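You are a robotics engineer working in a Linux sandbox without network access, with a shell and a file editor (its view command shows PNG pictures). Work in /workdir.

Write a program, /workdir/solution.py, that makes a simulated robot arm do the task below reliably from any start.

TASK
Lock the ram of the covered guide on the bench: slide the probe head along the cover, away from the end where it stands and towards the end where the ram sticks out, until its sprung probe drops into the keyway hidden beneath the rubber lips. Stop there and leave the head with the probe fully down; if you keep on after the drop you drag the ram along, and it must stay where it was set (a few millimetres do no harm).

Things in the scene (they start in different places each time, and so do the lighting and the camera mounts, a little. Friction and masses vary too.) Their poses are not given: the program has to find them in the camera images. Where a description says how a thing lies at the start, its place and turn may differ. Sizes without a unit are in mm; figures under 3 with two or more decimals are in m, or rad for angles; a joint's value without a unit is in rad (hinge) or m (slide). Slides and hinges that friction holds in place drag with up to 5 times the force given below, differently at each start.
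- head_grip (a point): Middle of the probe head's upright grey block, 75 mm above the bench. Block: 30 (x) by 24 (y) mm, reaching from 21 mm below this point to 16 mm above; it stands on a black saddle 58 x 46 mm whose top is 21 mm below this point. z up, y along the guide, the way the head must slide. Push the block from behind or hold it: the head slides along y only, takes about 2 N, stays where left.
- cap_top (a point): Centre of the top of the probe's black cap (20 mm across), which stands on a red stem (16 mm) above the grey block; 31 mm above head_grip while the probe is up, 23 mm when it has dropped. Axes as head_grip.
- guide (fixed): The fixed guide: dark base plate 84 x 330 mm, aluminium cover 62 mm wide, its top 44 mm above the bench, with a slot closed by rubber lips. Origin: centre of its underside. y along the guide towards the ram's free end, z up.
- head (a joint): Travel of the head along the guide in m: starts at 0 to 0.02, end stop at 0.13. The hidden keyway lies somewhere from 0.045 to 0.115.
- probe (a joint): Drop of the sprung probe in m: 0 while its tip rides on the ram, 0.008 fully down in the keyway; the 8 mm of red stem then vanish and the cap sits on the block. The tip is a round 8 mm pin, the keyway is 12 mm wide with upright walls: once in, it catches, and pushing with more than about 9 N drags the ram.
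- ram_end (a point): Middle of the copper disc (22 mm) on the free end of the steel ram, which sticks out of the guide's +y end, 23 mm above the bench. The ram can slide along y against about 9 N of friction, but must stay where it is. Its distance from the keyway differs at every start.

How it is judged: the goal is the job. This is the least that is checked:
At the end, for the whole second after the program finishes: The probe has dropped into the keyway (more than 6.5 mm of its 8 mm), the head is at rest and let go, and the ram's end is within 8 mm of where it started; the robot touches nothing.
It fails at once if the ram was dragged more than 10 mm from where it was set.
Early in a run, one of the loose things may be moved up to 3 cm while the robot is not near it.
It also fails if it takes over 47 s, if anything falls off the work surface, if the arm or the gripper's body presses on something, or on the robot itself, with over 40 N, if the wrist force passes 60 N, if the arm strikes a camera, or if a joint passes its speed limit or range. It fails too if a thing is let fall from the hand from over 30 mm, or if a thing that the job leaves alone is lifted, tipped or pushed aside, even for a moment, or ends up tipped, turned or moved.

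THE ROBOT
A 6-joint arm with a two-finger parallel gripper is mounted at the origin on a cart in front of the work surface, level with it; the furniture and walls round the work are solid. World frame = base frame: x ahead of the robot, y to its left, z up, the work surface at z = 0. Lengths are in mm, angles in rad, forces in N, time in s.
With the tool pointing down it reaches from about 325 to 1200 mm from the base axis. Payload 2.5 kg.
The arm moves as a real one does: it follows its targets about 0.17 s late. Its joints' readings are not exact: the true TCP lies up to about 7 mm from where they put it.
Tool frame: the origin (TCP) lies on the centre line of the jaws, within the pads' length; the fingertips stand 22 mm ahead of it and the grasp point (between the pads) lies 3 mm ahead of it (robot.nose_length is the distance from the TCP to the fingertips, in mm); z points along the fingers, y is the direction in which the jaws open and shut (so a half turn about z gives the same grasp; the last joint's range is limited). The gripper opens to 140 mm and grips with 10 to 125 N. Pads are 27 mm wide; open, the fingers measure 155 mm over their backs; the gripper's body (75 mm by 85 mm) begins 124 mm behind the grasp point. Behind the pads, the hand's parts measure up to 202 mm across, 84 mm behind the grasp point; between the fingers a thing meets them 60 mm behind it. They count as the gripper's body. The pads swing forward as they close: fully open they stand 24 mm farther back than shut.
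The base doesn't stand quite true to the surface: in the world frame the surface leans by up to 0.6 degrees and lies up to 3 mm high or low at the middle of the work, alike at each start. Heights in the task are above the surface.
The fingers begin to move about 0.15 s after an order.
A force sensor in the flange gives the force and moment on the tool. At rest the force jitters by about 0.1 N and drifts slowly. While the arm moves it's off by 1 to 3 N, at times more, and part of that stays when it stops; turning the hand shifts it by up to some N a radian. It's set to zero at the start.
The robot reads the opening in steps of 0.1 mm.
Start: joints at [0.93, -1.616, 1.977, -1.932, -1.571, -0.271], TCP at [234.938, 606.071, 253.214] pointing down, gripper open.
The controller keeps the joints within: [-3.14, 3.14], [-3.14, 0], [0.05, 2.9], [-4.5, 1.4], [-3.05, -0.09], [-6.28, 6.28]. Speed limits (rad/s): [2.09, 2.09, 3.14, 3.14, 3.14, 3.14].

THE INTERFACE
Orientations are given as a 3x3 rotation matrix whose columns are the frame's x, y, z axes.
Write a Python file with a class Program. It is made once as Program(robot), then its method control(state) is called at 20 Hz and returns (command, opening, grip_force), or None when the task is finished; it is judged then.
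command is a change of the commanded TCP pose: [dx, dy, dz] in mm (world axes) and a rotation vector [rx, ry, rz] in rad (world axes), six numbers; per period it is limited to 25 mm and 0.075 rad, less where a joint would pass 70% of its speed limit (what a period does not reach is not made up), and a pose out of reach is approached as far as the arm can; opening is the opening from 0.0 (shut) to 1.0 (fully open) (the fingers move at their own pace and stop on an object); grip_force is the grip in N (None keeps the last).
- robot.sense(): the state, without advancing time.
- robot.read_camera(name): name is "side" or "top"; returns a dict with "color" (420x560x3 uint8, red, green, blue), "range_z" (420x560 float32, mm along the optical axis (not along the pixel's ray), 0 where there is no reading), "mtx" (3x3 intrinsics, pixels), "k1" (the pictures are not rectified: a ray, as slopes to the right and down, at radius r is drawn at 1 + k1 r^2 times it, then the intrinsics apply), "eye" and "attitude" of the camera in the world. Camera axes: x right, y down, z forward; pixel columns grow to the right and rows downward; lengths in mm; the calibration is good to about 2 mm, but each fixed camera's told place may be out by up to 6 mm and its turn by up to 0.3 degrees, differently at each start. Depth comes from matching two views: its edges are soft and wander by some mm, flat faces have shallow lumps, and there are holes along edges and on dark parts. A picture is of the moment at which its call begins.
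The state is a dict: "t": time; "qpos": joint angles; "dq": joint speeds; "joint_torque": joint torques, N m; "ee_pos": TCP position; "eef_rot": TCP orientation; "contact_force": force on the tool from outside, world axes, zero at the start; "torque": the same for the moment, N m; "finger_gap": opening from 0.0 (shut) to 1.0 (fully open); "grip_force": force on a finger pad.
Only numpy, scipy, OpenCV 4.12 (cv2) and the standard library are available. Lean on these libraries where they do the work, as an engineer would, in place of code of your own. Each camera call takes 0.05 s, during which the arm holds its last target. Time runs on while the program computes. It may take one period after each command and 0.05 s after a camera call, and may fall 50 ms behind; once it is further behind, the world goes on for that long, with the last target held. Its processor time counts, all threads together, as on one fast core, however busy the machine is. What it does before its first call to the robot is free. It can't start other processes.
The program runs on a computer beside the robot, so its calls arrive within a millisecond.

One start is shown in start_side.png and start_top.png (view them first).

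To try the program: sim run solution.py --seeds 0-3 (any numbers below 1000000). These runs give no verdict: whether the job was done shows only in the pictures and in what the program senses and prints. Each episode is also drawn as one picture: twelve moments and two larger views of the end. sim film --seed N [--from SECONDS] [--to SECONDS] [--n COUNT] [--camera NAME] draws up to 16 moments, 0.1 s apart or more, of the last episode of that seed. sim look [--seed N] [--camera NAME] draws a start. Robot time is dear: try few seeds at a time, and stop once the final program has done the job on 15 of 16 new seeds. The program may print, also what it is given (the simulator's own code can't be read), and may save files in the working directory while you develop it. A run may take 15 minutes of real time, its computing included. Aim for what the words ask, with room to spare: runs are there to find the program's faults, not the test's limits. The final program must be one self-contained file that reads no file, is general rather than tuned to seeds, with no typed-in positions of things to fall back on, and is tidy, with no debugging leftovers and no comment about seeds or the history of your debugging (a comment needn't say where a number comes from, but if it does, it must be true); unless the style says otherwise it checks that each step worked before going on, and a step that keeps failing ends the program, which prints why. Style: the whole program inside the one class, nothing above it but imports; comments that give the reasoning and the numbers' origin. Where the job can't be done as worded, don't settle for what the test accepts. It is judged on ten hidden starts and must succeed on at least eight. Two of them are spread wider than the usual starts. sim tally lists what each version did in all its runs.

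View /workdir/start_side.png

View /workdir/start_top.png

```bash
cd /workdir; ls -la; sim --help; sim run --help; sim look --help; python3 -c "import matplotlib"
```

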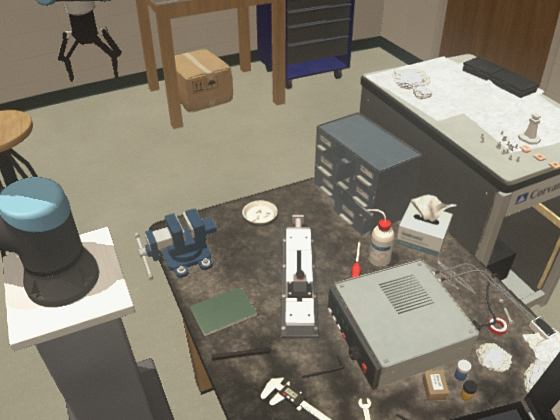

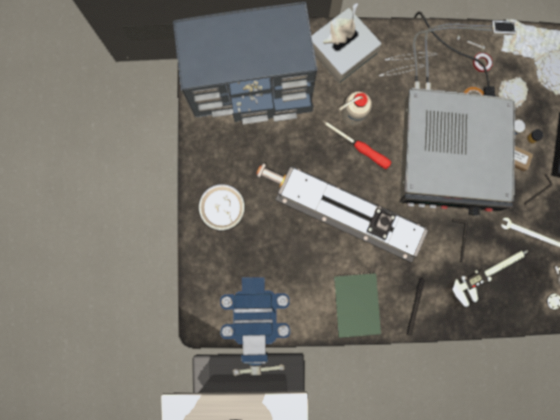

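```text
total 664
drwxr-xr-x  3 agent agent   4096 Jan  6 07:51 .
drwxr-xr-x 23 root  root    4096 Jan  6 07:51 ..
drwxr-xr-x  2 agent agent   4096 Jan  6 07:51 pics
-rw-r--r--  1 agent agent 382837 Jan  1  1970 start_side.png
-rw-r--r--  1 agent agent 278602 Jan  1  1970 start_top.png
usage: sim [-h] {run,look,film,tally} ...

positional arguments:
  {run,look,film,tally}

options:
  -h, --help            show this help message and exit
usage: sim run [-h] [--seeds SEEDS] [--film] program

positional arguments:
  program

options:
  -h, --help     show this help message and exit
  --seeds SEEDS
  --film
usage: sim look [-h] [--seed SEED] [--camera CAMERA]

options:
  -h, --help       show this help message and exit
  --seed SEED
  --camera CAMERA
Traceback (most recent call last):
  File "<string>", line 1, in <module>
    import matplotlib
ModuleNotFoundError: No module named 'matplotlib'
```

```bash
cd /workdir; mkdir -p data; cat > grab.py <<'E'
import numpy as np, pickle, os, time
class Program:
    def __init__(s, robot):
        s.r=robot
    def control(s, st):
        d={n:[s.r.read_camera(n) for _ in range(2)] for n in ("top","side")}
        d['st']=st
        k=int(time.time()*1000)
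        pickle.dump(d,open(f'/workdir/data/g{k}.pkl','wb'))
        print(k,st, {n:{a:d[n][0][a] for a in ('mtx','k1','eye','attitude')} for n in ('top','side')}, dir(s.r))
        return None
E
sim run grab.py --seeds 0-7; ls data pics
```

```text
seed 0: ran (1.57 s, 0.07 s of it while the program computed)
  peaks (forces smoothed over 0.04 s; joint_speed as a share of its limit): {'wrist_N': 0.04, 'joint_speed': 0.0}
  printed:
    1799221989394 {'t': 0.0, 'qpos': array([ 0.92999484, -1.61630269,  1.97740975, -1.93189811, -1.57080027,
           -0.27101324]), 'dq': array([ 1.82725810e-03, -1.17818488e-03, -4.15582234e-03, -1.35651088e-03,
           -3.14983658e-03,  3.95092663e-06]), 'joint_torque': array([-2.76608669e-02, -4.05481571e+01, -4.45063377e+01, -4.27605495e+00,
           -1.85849194e-02,  1.60388023e-02]), 'ee_pos': array([234.93769422, 606.06486172, 253.20869339]), 'eef_rot': array([[ 3.61418007e-01,  9.32403896e-01,  1.12438620e-08],
           [ 9.32403896e-01, -3.61418007e-01, -6.58887755e-06],
           [-6.13943136e-06,  2.39182281e-06, -1.00000000e+00]]), 'contact_force': array([0., 0., 0.]), 'torque': array([-3.19080454e-05, -4.48956392e-04,  2.71578391e-04]), 'grip_force': 0.0, 'finger_gap': 0.9998357142857142} {'top': {'mtx': array([[642.86192673,   0.        , 272.27500487],
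           [  0.        , 642.86192673, 205.15652892],
           [  0.        ,   0.        ,   1.        ]]), 'k1': -0.24724290308564337, 'eye': array([ 409.24339663,  -80.38427674, 1390.86655065]), 'attitude': array([[ 0.00264379, -0.99165451,  0.12889662],
           [-0.99999578, -0.00246651,  0.00153501],
           [-0.00120428, -0.12890013, -0.99165685]])}, 'side': {'mtx': array([[519.96600919,   0.        , 281.08757699],
           [  0.        , 519.96600919, 212.01021962],
           [  0.        ,   0.        ,   1.        ]]), 'k1': -0.15793593639426834, 'eye': array([  126.01372994, -1024.34968545,   912.82926752]), 'attitude': array([[ 0.89644206, -0.2942758 ,  0.33135084],
           [-0.44262954, -0.55795249,  0.70197443],
           [-0.02169606, -0.77594508, -0.63042725]])}} ['MotionError', '__class__', '__delattr__', '__dict__', '__dir__', '__doc__', '__eq__', '__format__', '__ge__', '__getattribute__', '__getstate__', '__gt__', '__hash__', '__init__', '__init_subclass__', '__le__', '__lt__', '__module__', '__ne__', '__new__', '__reduce__', '__reduce_ex__', '__repr__', '__setattr__', '__sizeof__', '__str__', '__subclasshook__', '__weakref__', 'nose_length', 'read_camera', 'sense']
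seed 1: ran (1.59 s, 0.09 s of it while the program computed)
  peaks (forces smoothed over 0.04 s; joint_speed as a share of its limit): {'wrist_N': 0.04, 'joint_speed': 0.0}
  printed:
    1799221990217 {'t': 0.0, 'qpos': array([ 0.93000103, -1.61629701,  1.97740111, -1.93190428, -1.57079852,
           -0.27099685]), 'dq': array([-8.47321707e-04,  7.07207358e-04, -3.58538058e-03,  9.22069644e-05,
            4.29268418e-03,  3.37865644e-03]), 'joint_torque': array([-1.89308728e-02, -4.06009473e+01, -4.44864128e+01, -4.27007640e+00,
            2.59011876e-02,  3.74249002e-02]), 'ee_pos': array([234.93774745, 606.07241392, 253.2115295 ]), 'eef_rot': array([[ 3.61427509e-01,  9.32400212e-01,  4.06595012e-06],
           [ 9.32400212e-01, -3.61427509e-01,  1.77532075e-06],
           [ 3.12485566e-06,  3.14944300e-06, -1.00000000e+00]]), 'contact_force': array([0., 0., 0.]), 'torque': array([0.00520366, 0.00346891, 0.0019608 ]), 'grip_force': 0.0, 'finger_gap': 0.9998357142857142} {'top': {'mtx': array([[642.86192673,   0.        , 272.27500487],
           [  0.        , 642.86192673, 205.15652892],
           [  0.        ,   0.        ,   1.        ]]), 'k1': -0.24724290308564337, 'eye': array([ 409.01366426,  -91.06057563, 1386.34916361]), 'attitude': array([[-0.01921092, -0.99434435,  0.10445216],
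           [-0.99981444,  0.01895668, -0.00342627],
           [ 0.00142682, -0.1044986 , -0.99452401]])}, 'side': {'mtx': array([[519.96600919,   0.        , 281.08757699],
           [  0.        , 519.96600919, 212.01021962],
           [  0.        ,   0.        ,   1.        ]]), 'k1': -0.15793593639426834, 'eye': array([  143.62676944, -1019.43177149,   936.02425529]), 'attitude': array([[ 0.90387044, -0.28775026,  0.31657229],
           [-0.42767107, -0.58916321,  0.68555392],
           [-0.01075557, -0.75504073, -0.65558967]])}} ['MotionError', '__class__', '__delattr__', '__dict__', '__dir__', '__doc__', '__eq__', '__format__', '__ge__', '__getattribute__', '__getstate__', '__gt__', '__hash__', '__init__', '__init_subclass__', '__le__', '__lt__', '__module__', '__ne__', '__new__', '__reduce__', '__reduce_ex__', '__repr__', '__setattr__', '__sizeof__', '__str__', '__subclasshook__', '__weakref__', 'nose_length', 'read_camera', 'sense']
seed 2: ran (1.5 s)
  peaks (forces smoothed over 0.04 s; joint_speed as a share of its limit): {'wrist_N': 0.04, 'joint_speed': 0.0}
  printed:
    1799221989616 {'t': 0.0, 'qpos': array([ 0.93000937, -1.6162968 ,  1.97740509, -1.93189869, -1.57080527,
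           -0.27099188]), 'dq': array([-0.00132963, -0.00170757,  0.00217686,  0.00164864,  0.00241862,
           -0.00283996]), 'joint_torque': array([-2.75162454e-02, -4.06364335e+01, -4.45079109e+01, -4.27685750e+00,
           -1.49320132e-02, -2.90631181e-02]), 'ee_pos': array([234.93211376, 606.0697801 , 253.20811943]), 'eef_rot': array([[ 3.61424368e-01,  9.32401430e-01,  3.61904955e-06],
           [ 9.32401430e-01, -3.61424368e-01, -1.00985866e-05],
           [-8.10792389e-06,  7.02428226e-06, -1.00000000e+00]]), 'contact_force': array([0., 0., 0.]), 'torque': array([-7.98820829e-05,  7.55978092e-04,  5.70078129e-04]), 'grip_force': 0.0, 'finger_gap': 0.9998357142857142} {'top': {'mtx': array([[642.86192673,   0.        , 272.27500487],
           [  0.        , 642.86192673, 205.15652892],
           [  0.        ,   0.        ,   1.        ]]), 'k1': -0.24724290308564337, 'eye': array([ 395.32383029,  -98.67683159, 1415.21225091]), 'attitude': array([[-0.02925234, -0.99169812,  0.12521641],
           [-0.99952505,  0.03023546,  0.00595777],
           [-0.00969428, -0.12498266, -0.99211156]])}, 'side': {'mtx': array([[519.96600919,   0.        , 281.08757699],
           [  0.        , 519.96600919, 212.01021962],
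           [  0.        ,   0.        ,   1.        ]]), 'k1': -0.15793593639426834, 'eye': array([  148.69931704, -1024.46878175,   931.08857998]), 'attitude': array([[ 0.90417409, -0.2780141 ,  0.3243106 ],
           [-0.42683552, -0.55824186,  0.7114615 ],
           [-0.01675258, -0.78171234, -0.62341412]])}} ['MotionError', '__class__', '__delattr__', '__dict__', '__dir__', '__doc__', '__eq__', '__format__', '__ge__', '__getattribute__', '__getstate__', '__gt__', '__hash__', '__init__', '__init_subclass__', '__le__', '__lt__', '__module__', '__ne__', '__new__', '__reduce__', '__reduce_ex__', '__repr__', '__setattr__', '__sizeof__', '__str__', '__subclasshook__', '__weakref__', 'nose_length', 'read_camera', 'sense']
seed 3: ran (1.5 s)
  peaks (forces smoothed over 0.04 s; joint_speed as a share of its limit): {'wrist_N': 0.04, 'joint_speed': 0.0}
  printed:
    1799221989350 {'t': 0.0, 'qpos': array([ 0.93000336, -1.61629791,  1.97739891, -1.93189939, -1.57079019,
           -0.27100012]), 'dq': array([-0.00196658,  0.00195786,  0.00014062,  0.00241854, -0.00068897,
           -0.0019317 ]), 'joint_torque': array([-6.12104701e-02, -4.06960538e+01, -4.45169804e+01, -4.23169249e+00,
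            4.06509050e-03, -5.83740696e-03]), 'ee_pos': array([234.93375741, 606.07422487, 253.21294996]), 'eef_rot': array([[ 3.61422293e-01,  9.32402234e-01, -3.68169115e-06],
           [ 9.32402234e-01, -3.61422293e-01,  5.33406037e-06],
           [ 3.64284455e-06, -5.36066538e-06, -1.00000000e+00]]), 'contact_force': array([0., 0., 0.]), 'torque': array([-0.00409655,  0.00064163,  0.00312291]), 'grip_force': 0.0, 'finger_gap': 0.9998357142857142} {'top': {'mtx': array([[642.86192673,   0.        , 272.27500487],
           [  0.        , 642.86192673, 205.15652892],
           [  0.        ,   0.        ,   1.        ]]), 'k1': -0.24724290308564337, 'eye': array([ 410.56739197,  -99.08677283, 1410.10762795]), 'attitude': array([[-0.01245019, -0.9936436 ,  0.11188112],
           [-0.99989639,  0.01318009,  0.00578662],
           [-0.00722444, -0.11179748, -0.99370475]])}, 'side': {'mtx': array([[519.96600919,   0.        , 281.08757699],
           [  0.        , 519.96600919, 212.01021962],
           [  0.        ,   0.        ,   1.        ]]), 'k1': -0.15793593639426834, 'eye': array([  125.64756733, -1026.91505359,   927.80783718]), 'attitude': array([[ 0.90972424, -0.24779191,  0.33316808],
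           [-0.41464341, -0.5841766 ,  0.69771666],
           [ 0.02174045, -0.77287571, -0.6341849 ]])}} ['MotionError', '__class__', '__delattr__', '__dict__', '__dir__', '__doc__', '__eq__', '__format__', '__ge__', '__getattribute__', '__getstate__', '__gt__', '__hash__', '__init__', '__init_subclass__', '__le__', '__lt__', '__module__', '__ne__', '__new__', '__reduce__', '__reduce_ex__', '__repr__', '__setattr__', '__sizeof__', '__str__', '__subclasshook__', '__weakref__', 'nose_length', 'read_camera', 'sense']
seed 4: ran (1.55 s, 0.05 s of it while the program computed)
  peaks (forces smoothed over 0.04 s; joint_speed as a share of its limit): {'wrist_N': 0.04, 'joint_speed': 0.0}
  printed:
    1799222008161 {'t': 0.0, 'qpos': array([ 0.93000249, -1.61629675,  1.97740334, -1.93189443, -1.57079723,
           -0.27100054]), 'dq': array([-0.00052951,  0.00094128, -0.00138275, -0.00147323, -0.00171003,
            0.00092396]), 'joint_torque': array([-3.45370146e-02, -4.06676690e+01, -4.45171607e+01, -4.26089288e+00,
           -5.09348404e-02, -2.20940775e-02]), 'ee_pos': array([234.93380815, 606.06939286, 253.20872169]), 'eef_rot': array([[ 3.61422710e-01,  9.32402072e-01, -4.35234597e-06],
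           [ 9.32402072e-01, -3.61422710e-01, -7.35090090e-06],
           [-8.42703191e-06, -1.40135388e-06, -1.00000000e+00]]), 'contact_force': array([0., 0., 0.]), 'torque': array([ 0.0007267 , -0.00135916,  0.00636022]), 'grip_force': 0.0, 'finger_gap': 0.9998357142857142} {'top': {'mtx': array([[642.86192673,   0.        , 272.27500487],
           [  0.        , 642.86192673, 205.15652892],
           [  0.        ,   0.        ,   1.        ]]), 'k1': -0.24724290308564337, 'eye': array([ 411.19922482,  -92.84302931, 1382.93832537]), 'attitude': array([[-0.03273817, -0.99086988,  0.13078642],
           [-0.99946292,  0.03226764, -0.00571585],
           [ 0.0014435 , -0.13090331, -0.99139409]])}, 'side': {'mtx': array([[519.96600919,   0.        , 281.08757699],
           [  0.        , 519.96600919, 212.01021962],
           [  0.        ,   0.        ,   1.        ]]), 'k1': -0.15793593639426834, 'eye': array([  132.6446542 , -1018.16318885,   936.60492703]), 'attitude': array([[ 0.90360453, -0.26396802,  0.33737182],
           [-0.42815595, -0.58130098,  0.69193328],
           [ 0.01346631, -0.76968179, -0.63828567]])}} ['MotionError', '__class__', '__delattr__', '__dict__', '__dir__', '__doc__', '__eq__', '__format__', '__ge__', '__getattribute__', '__getstate__', '__gt__', '__hash__', '__init__', '__init_subclass__', '__le__', '__lt__', '__module__', '__ne__', '__new__', '__reduce__', '__reduce_ex__', '__repr__', '__setattr__', '__sizeof__', '__str__', '__subclasshook__', '__weakref__', 'nose_length', 'read_camera', 'sense']
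seed 5: ran (1.56 s, 0.06 s of it while the program computed)
  peaks (forces smoothed over 0.04 s; joint_speed as a share of its limit): {'wrist_N': 0.04, 'joint_speed': 0.0}
  printed:
    1799222008484 {'t': 0.0, 'qpos': array([ 0.93000383, -1.61630332,  1.97740173, -1.93190884, -1.57079606,
           -0.27100832]), 'dq': array([ 9.44158704e-04,  4.10725949e-03, -2.16823484e-03, -3.19884664e-03,
            1.26710457e-03, -5.68601884e-05]), 'joint_torque': array([-3.05549633e-02, -4.07414526e+01, -4.45574832e+01, -4.24233783e+00,
           -6.17397588e-02,  1.86781527e-02]), 'ee_pos': array([234.93583168, 606.07417291, 253.21561955]), 'eef_rot': array([[ 3.61414206e-01,  9.32405369e-01,  8.21243903e-06],
           [ 9.32405369e-01, -3.61414206e-01,  1.14656111e-05],
           [ 1.36586895e-05,  3.51348751e-06, -1.00000000e+00]]), 'contact_force': array([0., 0., 0.]), 'torque': array([-0.00612102, -0.00215283, -0.00052221]), 'grip_force': 0.0, 'finger_gap': 0.9998357142857142} {'top': {'mtx': array([[642.86192673,   0.        , 272.27500487],
           [  0.        , 642.86192673, 205.15652892],
           [  0.        ,   0.        ,   1.        ]]), 'k1': -0.24724290308564337, 'eye': array([ 385.65812734,  -92.75387352, 1412.98082564]), 'attitude': array([[-1.97559683e-02, -9.90442076e-01,  1.36507128e-01],
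           [-9.99803267e-01,  1.98125132e-02, -9.44528916e-04],
           [-1.76904810e-03, -1.36498933e-01, -9.90638638e-01]])}, 'side': {'mtx': array([[519.96600919,   0.        , 281.08757699],
           [  0.        , 519.96600919, 212.01021962],
           [  0.        ,   0.        ,   1.        ]]), 'k1': -0.15793593639426834, 'eye': array([  154.56386137, -1029.58084192,   921.85767081]), 'attitude': array([[ 0.91426688, -0.26773701,  0.3040279 ],
           [-0.40467527, -0.56872842,  0.71609071],
           [-0.01881468, -0.7777306 , -0.6283161 ]])}} ['MotionError', '__class__', '__delattr__', '__dict__', '__dir__', '__doc__', '__eq__', '__format__', '__ge__', '__getattribute__', '__getstate__', '__gt__', '__hash__', '__init__', '__init_subclass__', '__le__', '__lt__', '__module__', '__ne__', '__new__', '__reduce__', '__reduce_ex__', '__repr__', '__setattr__', '__sizeof__', '__str__', '__subclasshook__', '__weakref__', 'nose_length', 'read_camera', 'sense']
seed 6: ran (1.5 s)
  peaks (forces smoothed over 0.04 s; joint_speed as a share of its limit): {'wrist_N': 0.04, 'joint_speed': 0.0}
  printed:
    1799222008540 {'t': 0.0, 'qpos': array([ 0.92999428, -1.61630434,  1.97740151, -1.93190205, -1.57080732,
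           -0.27099295]), 'dq': array([-2.19764340e-03,  3.35999853e-03,  2.28766477e-06, -1.77860885e-03,
           -1.16398180e-03,  1.21250477e-03]), 'joint_torque': array([-4.70553602e-02, -4.06719180e+01, -4.45105745e+01, -4.22316649e+00,
            2.35959417e-02,  1.79373206e-02]), 'ee_pos': array([234.94333042, 606.06784577, 253.21558844]), 'eef_rot': array([[ 3.61437442e-01,  9.32396362e-01,  1.39283814e-05],
           [ 9.32396362e-01, -3.61437442e-01,  2.81031394e-07],
           [ 5.29627120e-06,  1.28851969e-05, -1.00000000e+00]]), 'contact_force': array([0., 0., 0.]), 'torque': array([ 0.00075709, -0.00409628,  0.00282454]), 'grip_force': 0.0, 'finger_gap': 0.9998357142857142} {'top': {'mtx': array([[642.86192673,   0.        , 272.27500487],
           [  0.        , 642.86192673, 205.15652892],
           [  0.        ,   0.        ,   1.        ]]), 'k1': -0.24724290308564337, 'eye': array([ 393.43932813, -111.48026935, 1413.80918027]), 'attitude': array([[ 0.02375662, -0.99224562,  0.122001  ],
           [-0.99970504, -0.02296296,  0.00790743],
           [-0.00504461, -0.12215287, -0.99249848]])}, 'side': {'mtx': array([[519.96600919,   0.        , 281.08757699],
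           [  0.        , 519.96600919, 212.01021962],
           [  0.        ,   0.        ,   1.        ]]), 'k1': -0.15793593639426834, 'eye': array([  128.89367024, -1029.48710232,   937.02881247]), 'attitude': array([[ 0.90859974, -0.26182209,  0.32541621],
           [-0.41765751, -0.57506416,  0.70346529],
           [ 0.00295245, -0.77508091, -0.6318551 ]])}} ['MotionError', '__class__', '__delattr__', '__dict__', '__dir__', '__doc__', '__eq__', '__format__', '__ge__', '__getattribute__', '__getstate__', '__gt__', '__hash__', '__init__', '__init_subclass__', '__le__', '__lt__', '__module__', '__ne__', '__new__', '__reduce__', '__reduce_ex__', '__repr__', '__setattr__', '__sizeof__', '__str__', '__subclasshook__', '__weakref__', 'nose_length', 'read_camera', 'sense']
seed 7: ran (1.5 s)
  peaks (forces smoothed over 0.04 s; joint_speed as a share of its limit): {'wrist_N': 0.04, 'joint_speed': 0.0}
  printed:
    1799222009055 {'t': 0.0, 'qpos': array([ 0.92999655, -1.61629654,  1.97740019, -1.93191122, -1.57079718,
           -0.27100632]), 'dq': array([-1.64908933e-03,  1.71515596e-04, -7.82892328e-05,  6.01490121e-04,
            3.28211789e-03, -2.23170738e-03]), 'joint_torque': array([-3.55823459e-02, -4.06265293e+01, -4.45432045e+01, -4.18477385e+00,
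           -4.57789479e-02, -5.60499562e-02]), 'ee_pos': array([234.94182133, 606.07394127, 253.21266843]), 'eef_rot': array([[ 3.61422863e-01,  9.32402013e-01,  7.40759699e-06],
           [ 9.32402013e-01, -3.61422863e-01,  8.50120799e-06],
           [ 1.06038184e-05,  3.83432742e-06, -1.00000000e+00]]), 'contact_force': array([0., 0., 0.]), 'torque': array([ 0.00482716, -0.00168254, -0.00445694]), 'grip_force': 0.0, 'finger_gap': 0.9998357142857142} {'top': {'mtx': array([[642.86192673,   0.        , 272.27500487],
           [  0.        , 642.86192673, 205.15652892],
           [  0.        ,   0.        ,   1.        ]]), 'k1': -0.24724290308564337, 'eye': array([ 410.32930915,  -82.12458501, 1383.09695952]), 'attitude': array([[-0.01567561, -0.99363692,  0.11153451],
           [-0.99962564,  0.01307217, -0.02403519],
           [ 0.02242425, -0.11186952, -0.99346986]])}, 'side': {'mtx': array([[519.96600919,   0.        , 281.08757699],
           [  0.        , 519.96600919, 212.01021962],
           [  0.        ,   0.        ,   1.        ]]), 'k1': -0.15793593639426834, 'eye': array([  127.805781  , -1043.34713491,   907.02384899]), 'attitude': array([[ 0.91382095, -0.24009239,  0.32754681],
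           [-0.40585528, -0.56886065,  0.71531745],
           [ 0.01458621, -0.78660868, -0.61727954]])}} ['MotionError', '__class__', '__delattr__', '__dict__', '__dir__', '__doc__', '__eq__', '__format__', '__ge__', '__getattribute__', '__getstate__', '__gt__', '__hash__', '__init__', '__init_subclass__', '__le__', '__lt__', '__module__', '__ne__', '__new__', '__reduce__', '__reduce_ex__', '__repr__', '__setattr__', '__sizeof__', '__str__', '__subclasshook__', '__weakref__', 'nose_length', 'read_camera', 'sense']
8 run
data:
g1799221989350.pkl
g1799221989394.pkl
g1799221989616.pkl
g1799221990217.pkl
g1799222008161.pkl
g1799222008484.pkl
g1799222008540.pkl
g1799222009055.pkl

pics:
```

```bash
cd /workdir; cat > v.py <<'E'
import pickle,glob,numpy as np,cv2
fs=sorted(glob.glob('data/g*.pkl'))
D=[pickle.load(open(f,'rb')) for f in fs]
for n in('top','side'):
    ims=[d[n][0]['color'][:,:,::-1] for d in D]
    cv2.imwrite(f'pics/all_{n}.png',np.vstack([np.hstack(ims[i:i+3]+[ims[0]*0]*(3-len(ims[i:i+3]))) for i in (0,3,6)]))
E
python3 v.py
```

View /workdir/pics/all_top.png

View /workdir/pics/all_side.png

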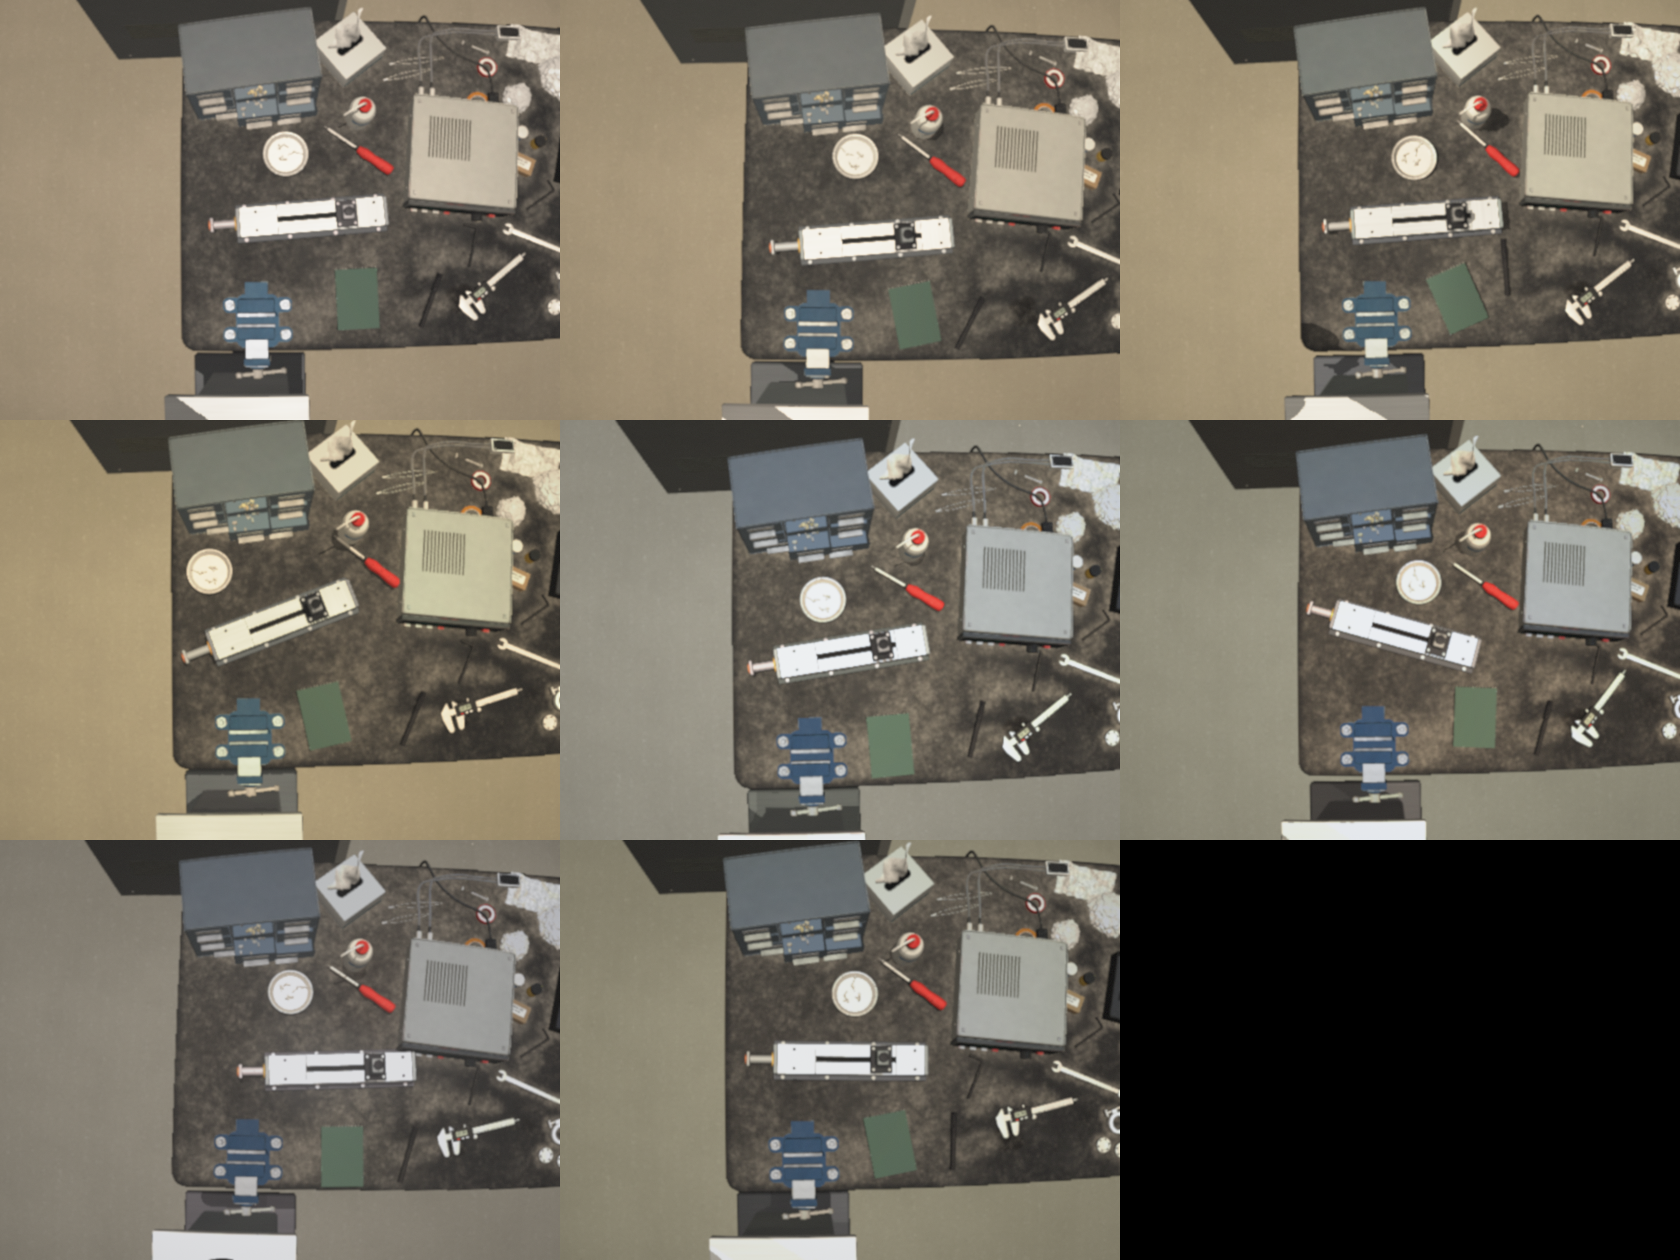

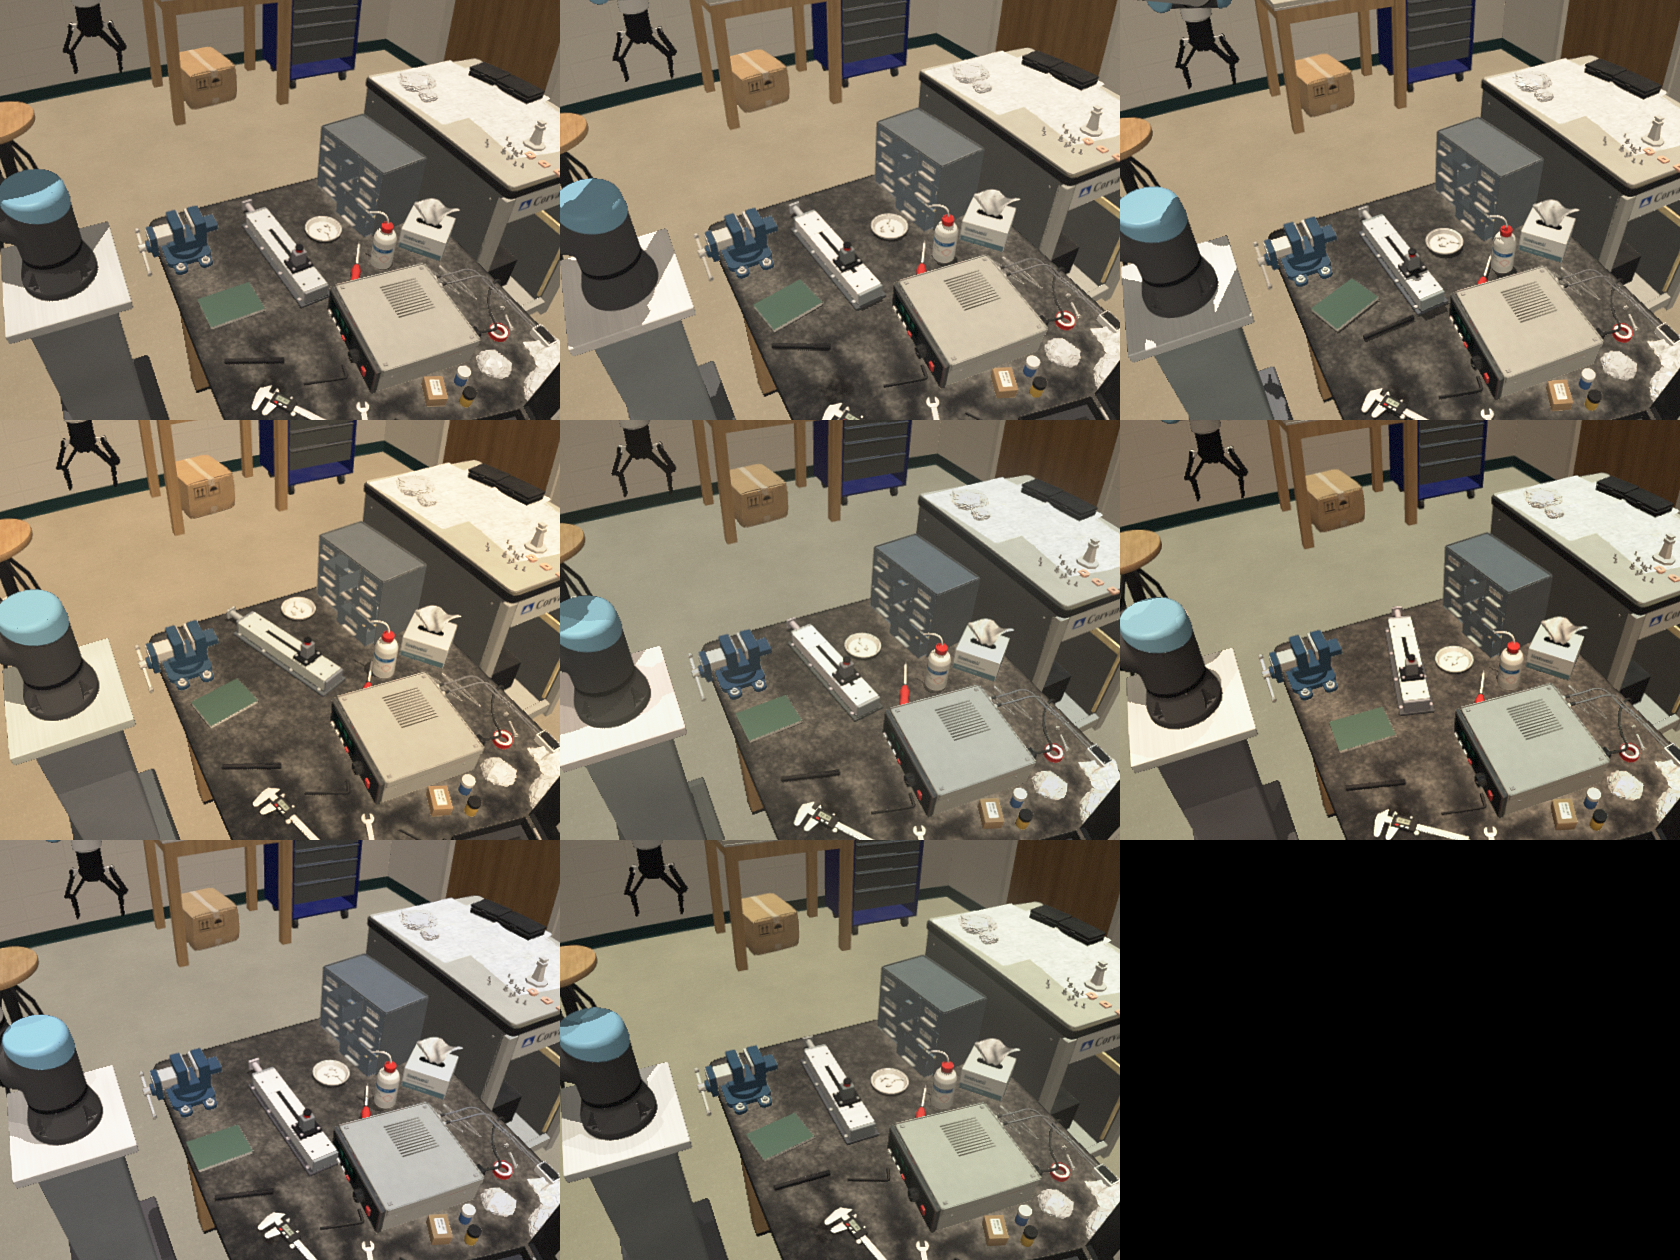

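```bash
cd /workdir; cat > v2.py <<'E'
import pickle,glob,numpy as np,cv2
fs=sorted(glob.glob('data/g*.pkl'))
D=[pickle.load(open(f,'rb')) for f in fs]
def cloud(c):
    h,w=c['range_z'].shape
    uv=np.stack(np.meshgrid(np.arange(w),np.arange(h)),-1).astype(np.float32).reshape(-1,1,2)
    r=cv2.undistortPoints(uv,c['mtx'],np.array([c['k1'],0,0,0])).reshape(h,w,2)
    r=np.dstack([r,np.ones((h,w))])
    return c['eye']+(r*c['range_z'][...,None])@c['attitude'].T
rows=[]
for i,(tu,tv,su,sv) in ((0,(300,218,298,258)),(3,(270,200,308,232)),(5,(285,212,290,248))):
    c=D[i]['top'][0];P=cloud(c)
    sl=np.s_[tv-45:tv+45,tu-100:tu+100]
    z=cv2.applyColorMap(np.clip((P[...,2]+10)*2,0,255).astype(np.uint8),cv2.COLORMAP_TURBO);z[c['range_z']==0]=0
    a=np.hstack([c['color'][sl][...,::-1],z[sl]])
    a=cv2.resize(a,None,fx=3,fy=3,interpolation=cv2.INTER_NEAREST)
    c=D[i]['side'][0];P=cloud(c)
    sl=np.s_[sv-27:sv+27,su-25:su+25]
    z=cv2.applyColorMap(np.clip((P[...,2]+10)*2,0,255).astype(np.uint8),cv2.COLORMAP_TURBO);z[c['range_z']==0]=0
    b=np.hstack([c['color'][sl][...,::-1],z[sl]])
    b=cv2.resize(b,None,fx=5,fy=5,interpolation=cv2.INTER_NEAREST)
    rows.append(np.hstack([a,b]))
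cv2.imwrite('pics/z.png',np.vstack(rows))
c=D[0]['top'];print(np.std(c[0]['color'].astype(float)-c[1]['color']), np.median(abs(c[0]['range_z']-c[1]['range_z'])))
E
python3 v2.py
```

View /workdir/pics/z.png

```text
0.9424630826643492 4.050537
```

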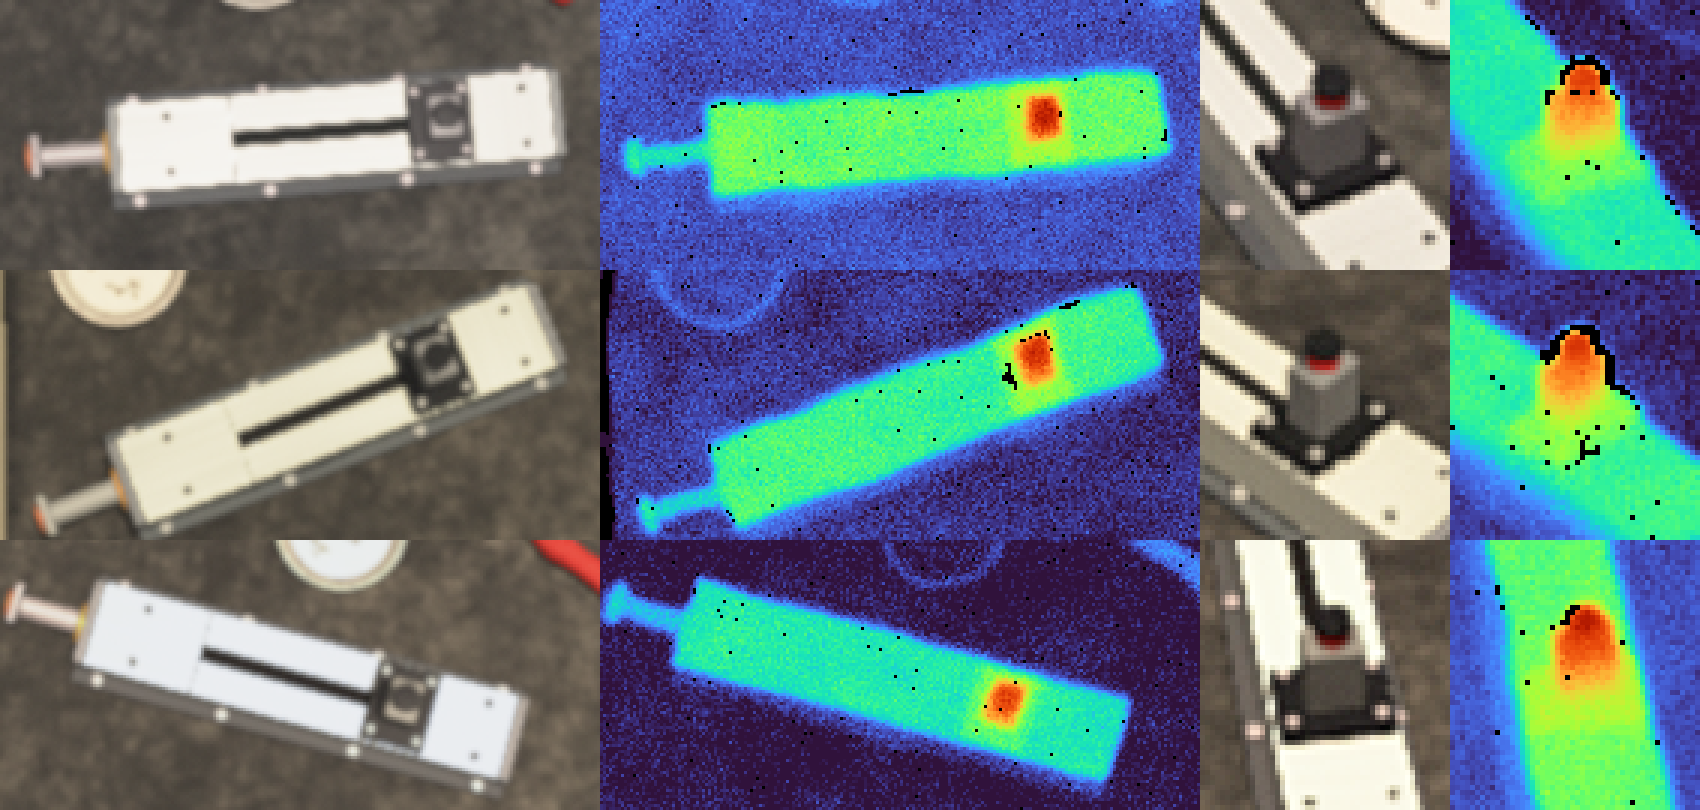

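```bash
cd /workdir; cat > solution.py <<'E'
import cv2
import numpy as np
from scipy.spatial.transform import Rotation


class Program:
    """Slide the probe head along the guide until its probe drops into the keyway.

    The top camera finds the guide and the head. The jaws take the grey block by
    its sides, which leaves the red stem in the side camera's view and keeps the
    pads off the cap. The head is slid slowly until the stem vanishes or, should
    the stem be hidden, until the force shows that the probe has caught.

    The job is written as generators: each `yield` is one control period.
    Lengths are in mm, forces in N, times in s.
    """

    # Sizes from the task's description; heights are above the bench.
    COVER_WIDTH, COVER_TOP, GUIDE_LENGTH = 62.0, 44.0, 330.0
    BLOCK_WIDTH, BLOCK_TOP = 30.0, 91.0
    STEM_HEIGHT = 95.0      # middle of the 8 mm of stem above the block
    RAM_HEIGHT = 23.0
    FULL_OPENING = 140.0
    PERIOD = 0.05
    TIME_LIMIT = 47.0

    # Fingertips 17 mm above the saddle (54) and 20 mm below the block's top:
    # either margin covers the arm's 7 mm and the bench's 3 mm together.
    TIP_HEIGHT = 71.0
    HOVER_HEIGHT = 170.0    # fingertips well above the cap (106)
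    WIDE_GAP = 84.0         # 27 mm each side of the block, for camera and arm error
    GRIP = 40.0             # pad friction must carry the head's drag of up to 10 N
    # The pin has 4 mm of play in the keyway. At this speed the head covers under
    # 3 mm between the drop and the stop (a picture's delay plus the arm's lag).
    SLIDE_SPEED = 8.0
    MAX_TRAVEL = 122.0      # the keyway is at most 115 mm away, plus play and flex
    # The ram adds at least 9 N once caught; the sensor errs by up to 3 N in motion.
    CATCH_FORCE = 5.5
    ABORT_FORCE = 30.0      # half the wrist's limit

    class Failure(Exception):
        """A step did not work; the message says why."""

    def __init__(self, robot):
        self.robot = robot
        self.state = None
        self.target = None          # commanded TCP position
        self.target_rot = None      # commanded TCP orientation
        self.gap = self.FULL_OPENING
        self.steps = self.job()

    def control(self, state):
        self.state = state
        if self.target is None:
            self.target = np.array(state["ee_pos"], float)
            self.target_rot = Rotation.from_matrix(state["eef_rot"])
        return next(self.steps, None)

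    # ------------------------------------------------------------------ the job

    def job(self):
        home = self.target.copy()
        try:
            head, along, ram_before = yield from self.survey()
            yield from self.lock_ram(head, along)
        except self.Failure as why:
            print(f"Stopped: {why}")
            return
        yield from self.report_ram(home, ram_before)

    def survey(self):
        """Find head and guide while the arm is still out of the picture."""
        for _ in range(3):
            try:
                return self.find_guide(self.picture("top", 3))
            except self.Failure as why:
                reason = why
                yield from self.wait(0.5)
        raise reason

    def lock_ram(self, head, along):
        """Take, slide, let go and check; once more if the probe is still up."""
        # The tool's y (jaw direction) lies across the guide: the nearer of two ways.
        down = np.array([0.0, 0.0, -1.0])
        across = np.cross(down, along)
        if across @ self.target_rot.as_matrix()[:, 1] < 0:
            across = -across
        rot = Rotation.from_matrix(np.column_stack([np.cross(across, down), across, down]))

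        # Cross the bench at the start's height, above the clutter, then come down.
        self.gap = self.WIDE_GAP
        yield from self.move([*head[:2], self.target[2]], 350, rot)
        yield from self.move(self.tcp_over(head, self.HOVER_HEIGHT), 150)
        stem, red_up = self.find_stem(head)
        # The two cameras err independently, so the mean is the better guess.
        place = (head + stem) / 2
        print('DBG head',head.round(1),'stem',stem.round(1),'red',red_up,'yaw',np.degrees(np.arctan2(-along[0],along[1])).round(2),self.state['t'])

        travel = 0.0
        for _ in range(3):
            try:
                yield from self.take_block(place, across)
                gone = yield from self.slide(stem, along, across, red_up, self.MAX_TRAVEL - travel)
                place = self.target.copy()
            finally:
                pass
            yield from self.let_go()
            travel += gone
            stem = stem + gone * along
            red = self.stem_redness(self.picture("side", 2), stem)
            if red < 0.15 * red_up:
                print(f"The probe is down after {travel:.0f} mm of travel. DBG {red} {self.state['t']}")
                return
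            if self.state["t"] > self.TIME_LIMIT - 15:
                break
        raise self.Failure("the red stem still shows, so the probe is not down")
E
cat > perc.py <<'E'
import pickle,glob,numpy as np,cv2,time
fs=sorted(glob.glob('data/g*.pkl'))
D=[pickle.load(open(f,'rb')) for f in fs]
def rays(c):
    h,w=c['range_z'].shape
    uv=np.stack(np.meshgrid(np.arange(w),np.arange(h)),-1).astype(np.float32).reshape(-1,1,2)
    r=cv2.undistortPoints(uv,c['mtx'],np.array([c['k1'],0,0,0])).reshape(h,w,2)
    return np.dstack([r,np.ones((h,w))])@c['attitude'].T
out=[]
for d in D:
    c=d['top'][0];P=c['eye']+rays(c)*c['range_z'][...,None]
    m=(abs(P[...,2])<25)&(c['range_z']>0)
    p=P[m]; w=np.ones(len(p),bool)
    for k in range(4):
        A=np.c_[p[:,:2]-[550,0],np.ones(len(p))];co=np.linalg.lstsq(A[w],p[w,2],rcond=None)[0];w=abs(A@co-p[:,2])<6
    print(co.round(4),np.std((A@co-p[:,2])[w]))
    s=d['side'][0]['color'].astype(int)
    red=np.clip(s[...,0]-1.5*s[...,1:].max(2),0,None)
    out.append(np.clip(red[190:300,220:380]*6,0,255).astype(np.uint8))
cv2.imwrite('pics/red.png',cv2.resize(np.vstack([np.hstack(out[:4]),np.hstack(out[4:])]),None,fx=2.5,fy=2.5,interpolation=0))
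E
python3 perc.py
```

View /workdir/pics/red.png

```text
[-1.5000e-03 -1.2000e-03  1.5546e+00] 2.8372614552729276
[-0.0012  0.0027  0.578 ] 2.8252012147882355
[ 0.0017  0.0046 -0.1482] 2.8639574216000803
[-3.0000e-04  6.1000e-03 -2.7432e+00] 2.83175491526689
[-1.9000e-03  2.5000e-03 -9.7509e+00] 2.8364912504672306
[-1.4000e-03  1.9000e-03 -9.3269e+00] 2.863700357267818
[ 8.0000e-04 -3.0000e-04 -5.4283e+00] 2.8593984168538498
[0.004  0.0034 2.5122] 2.822564266828834
```

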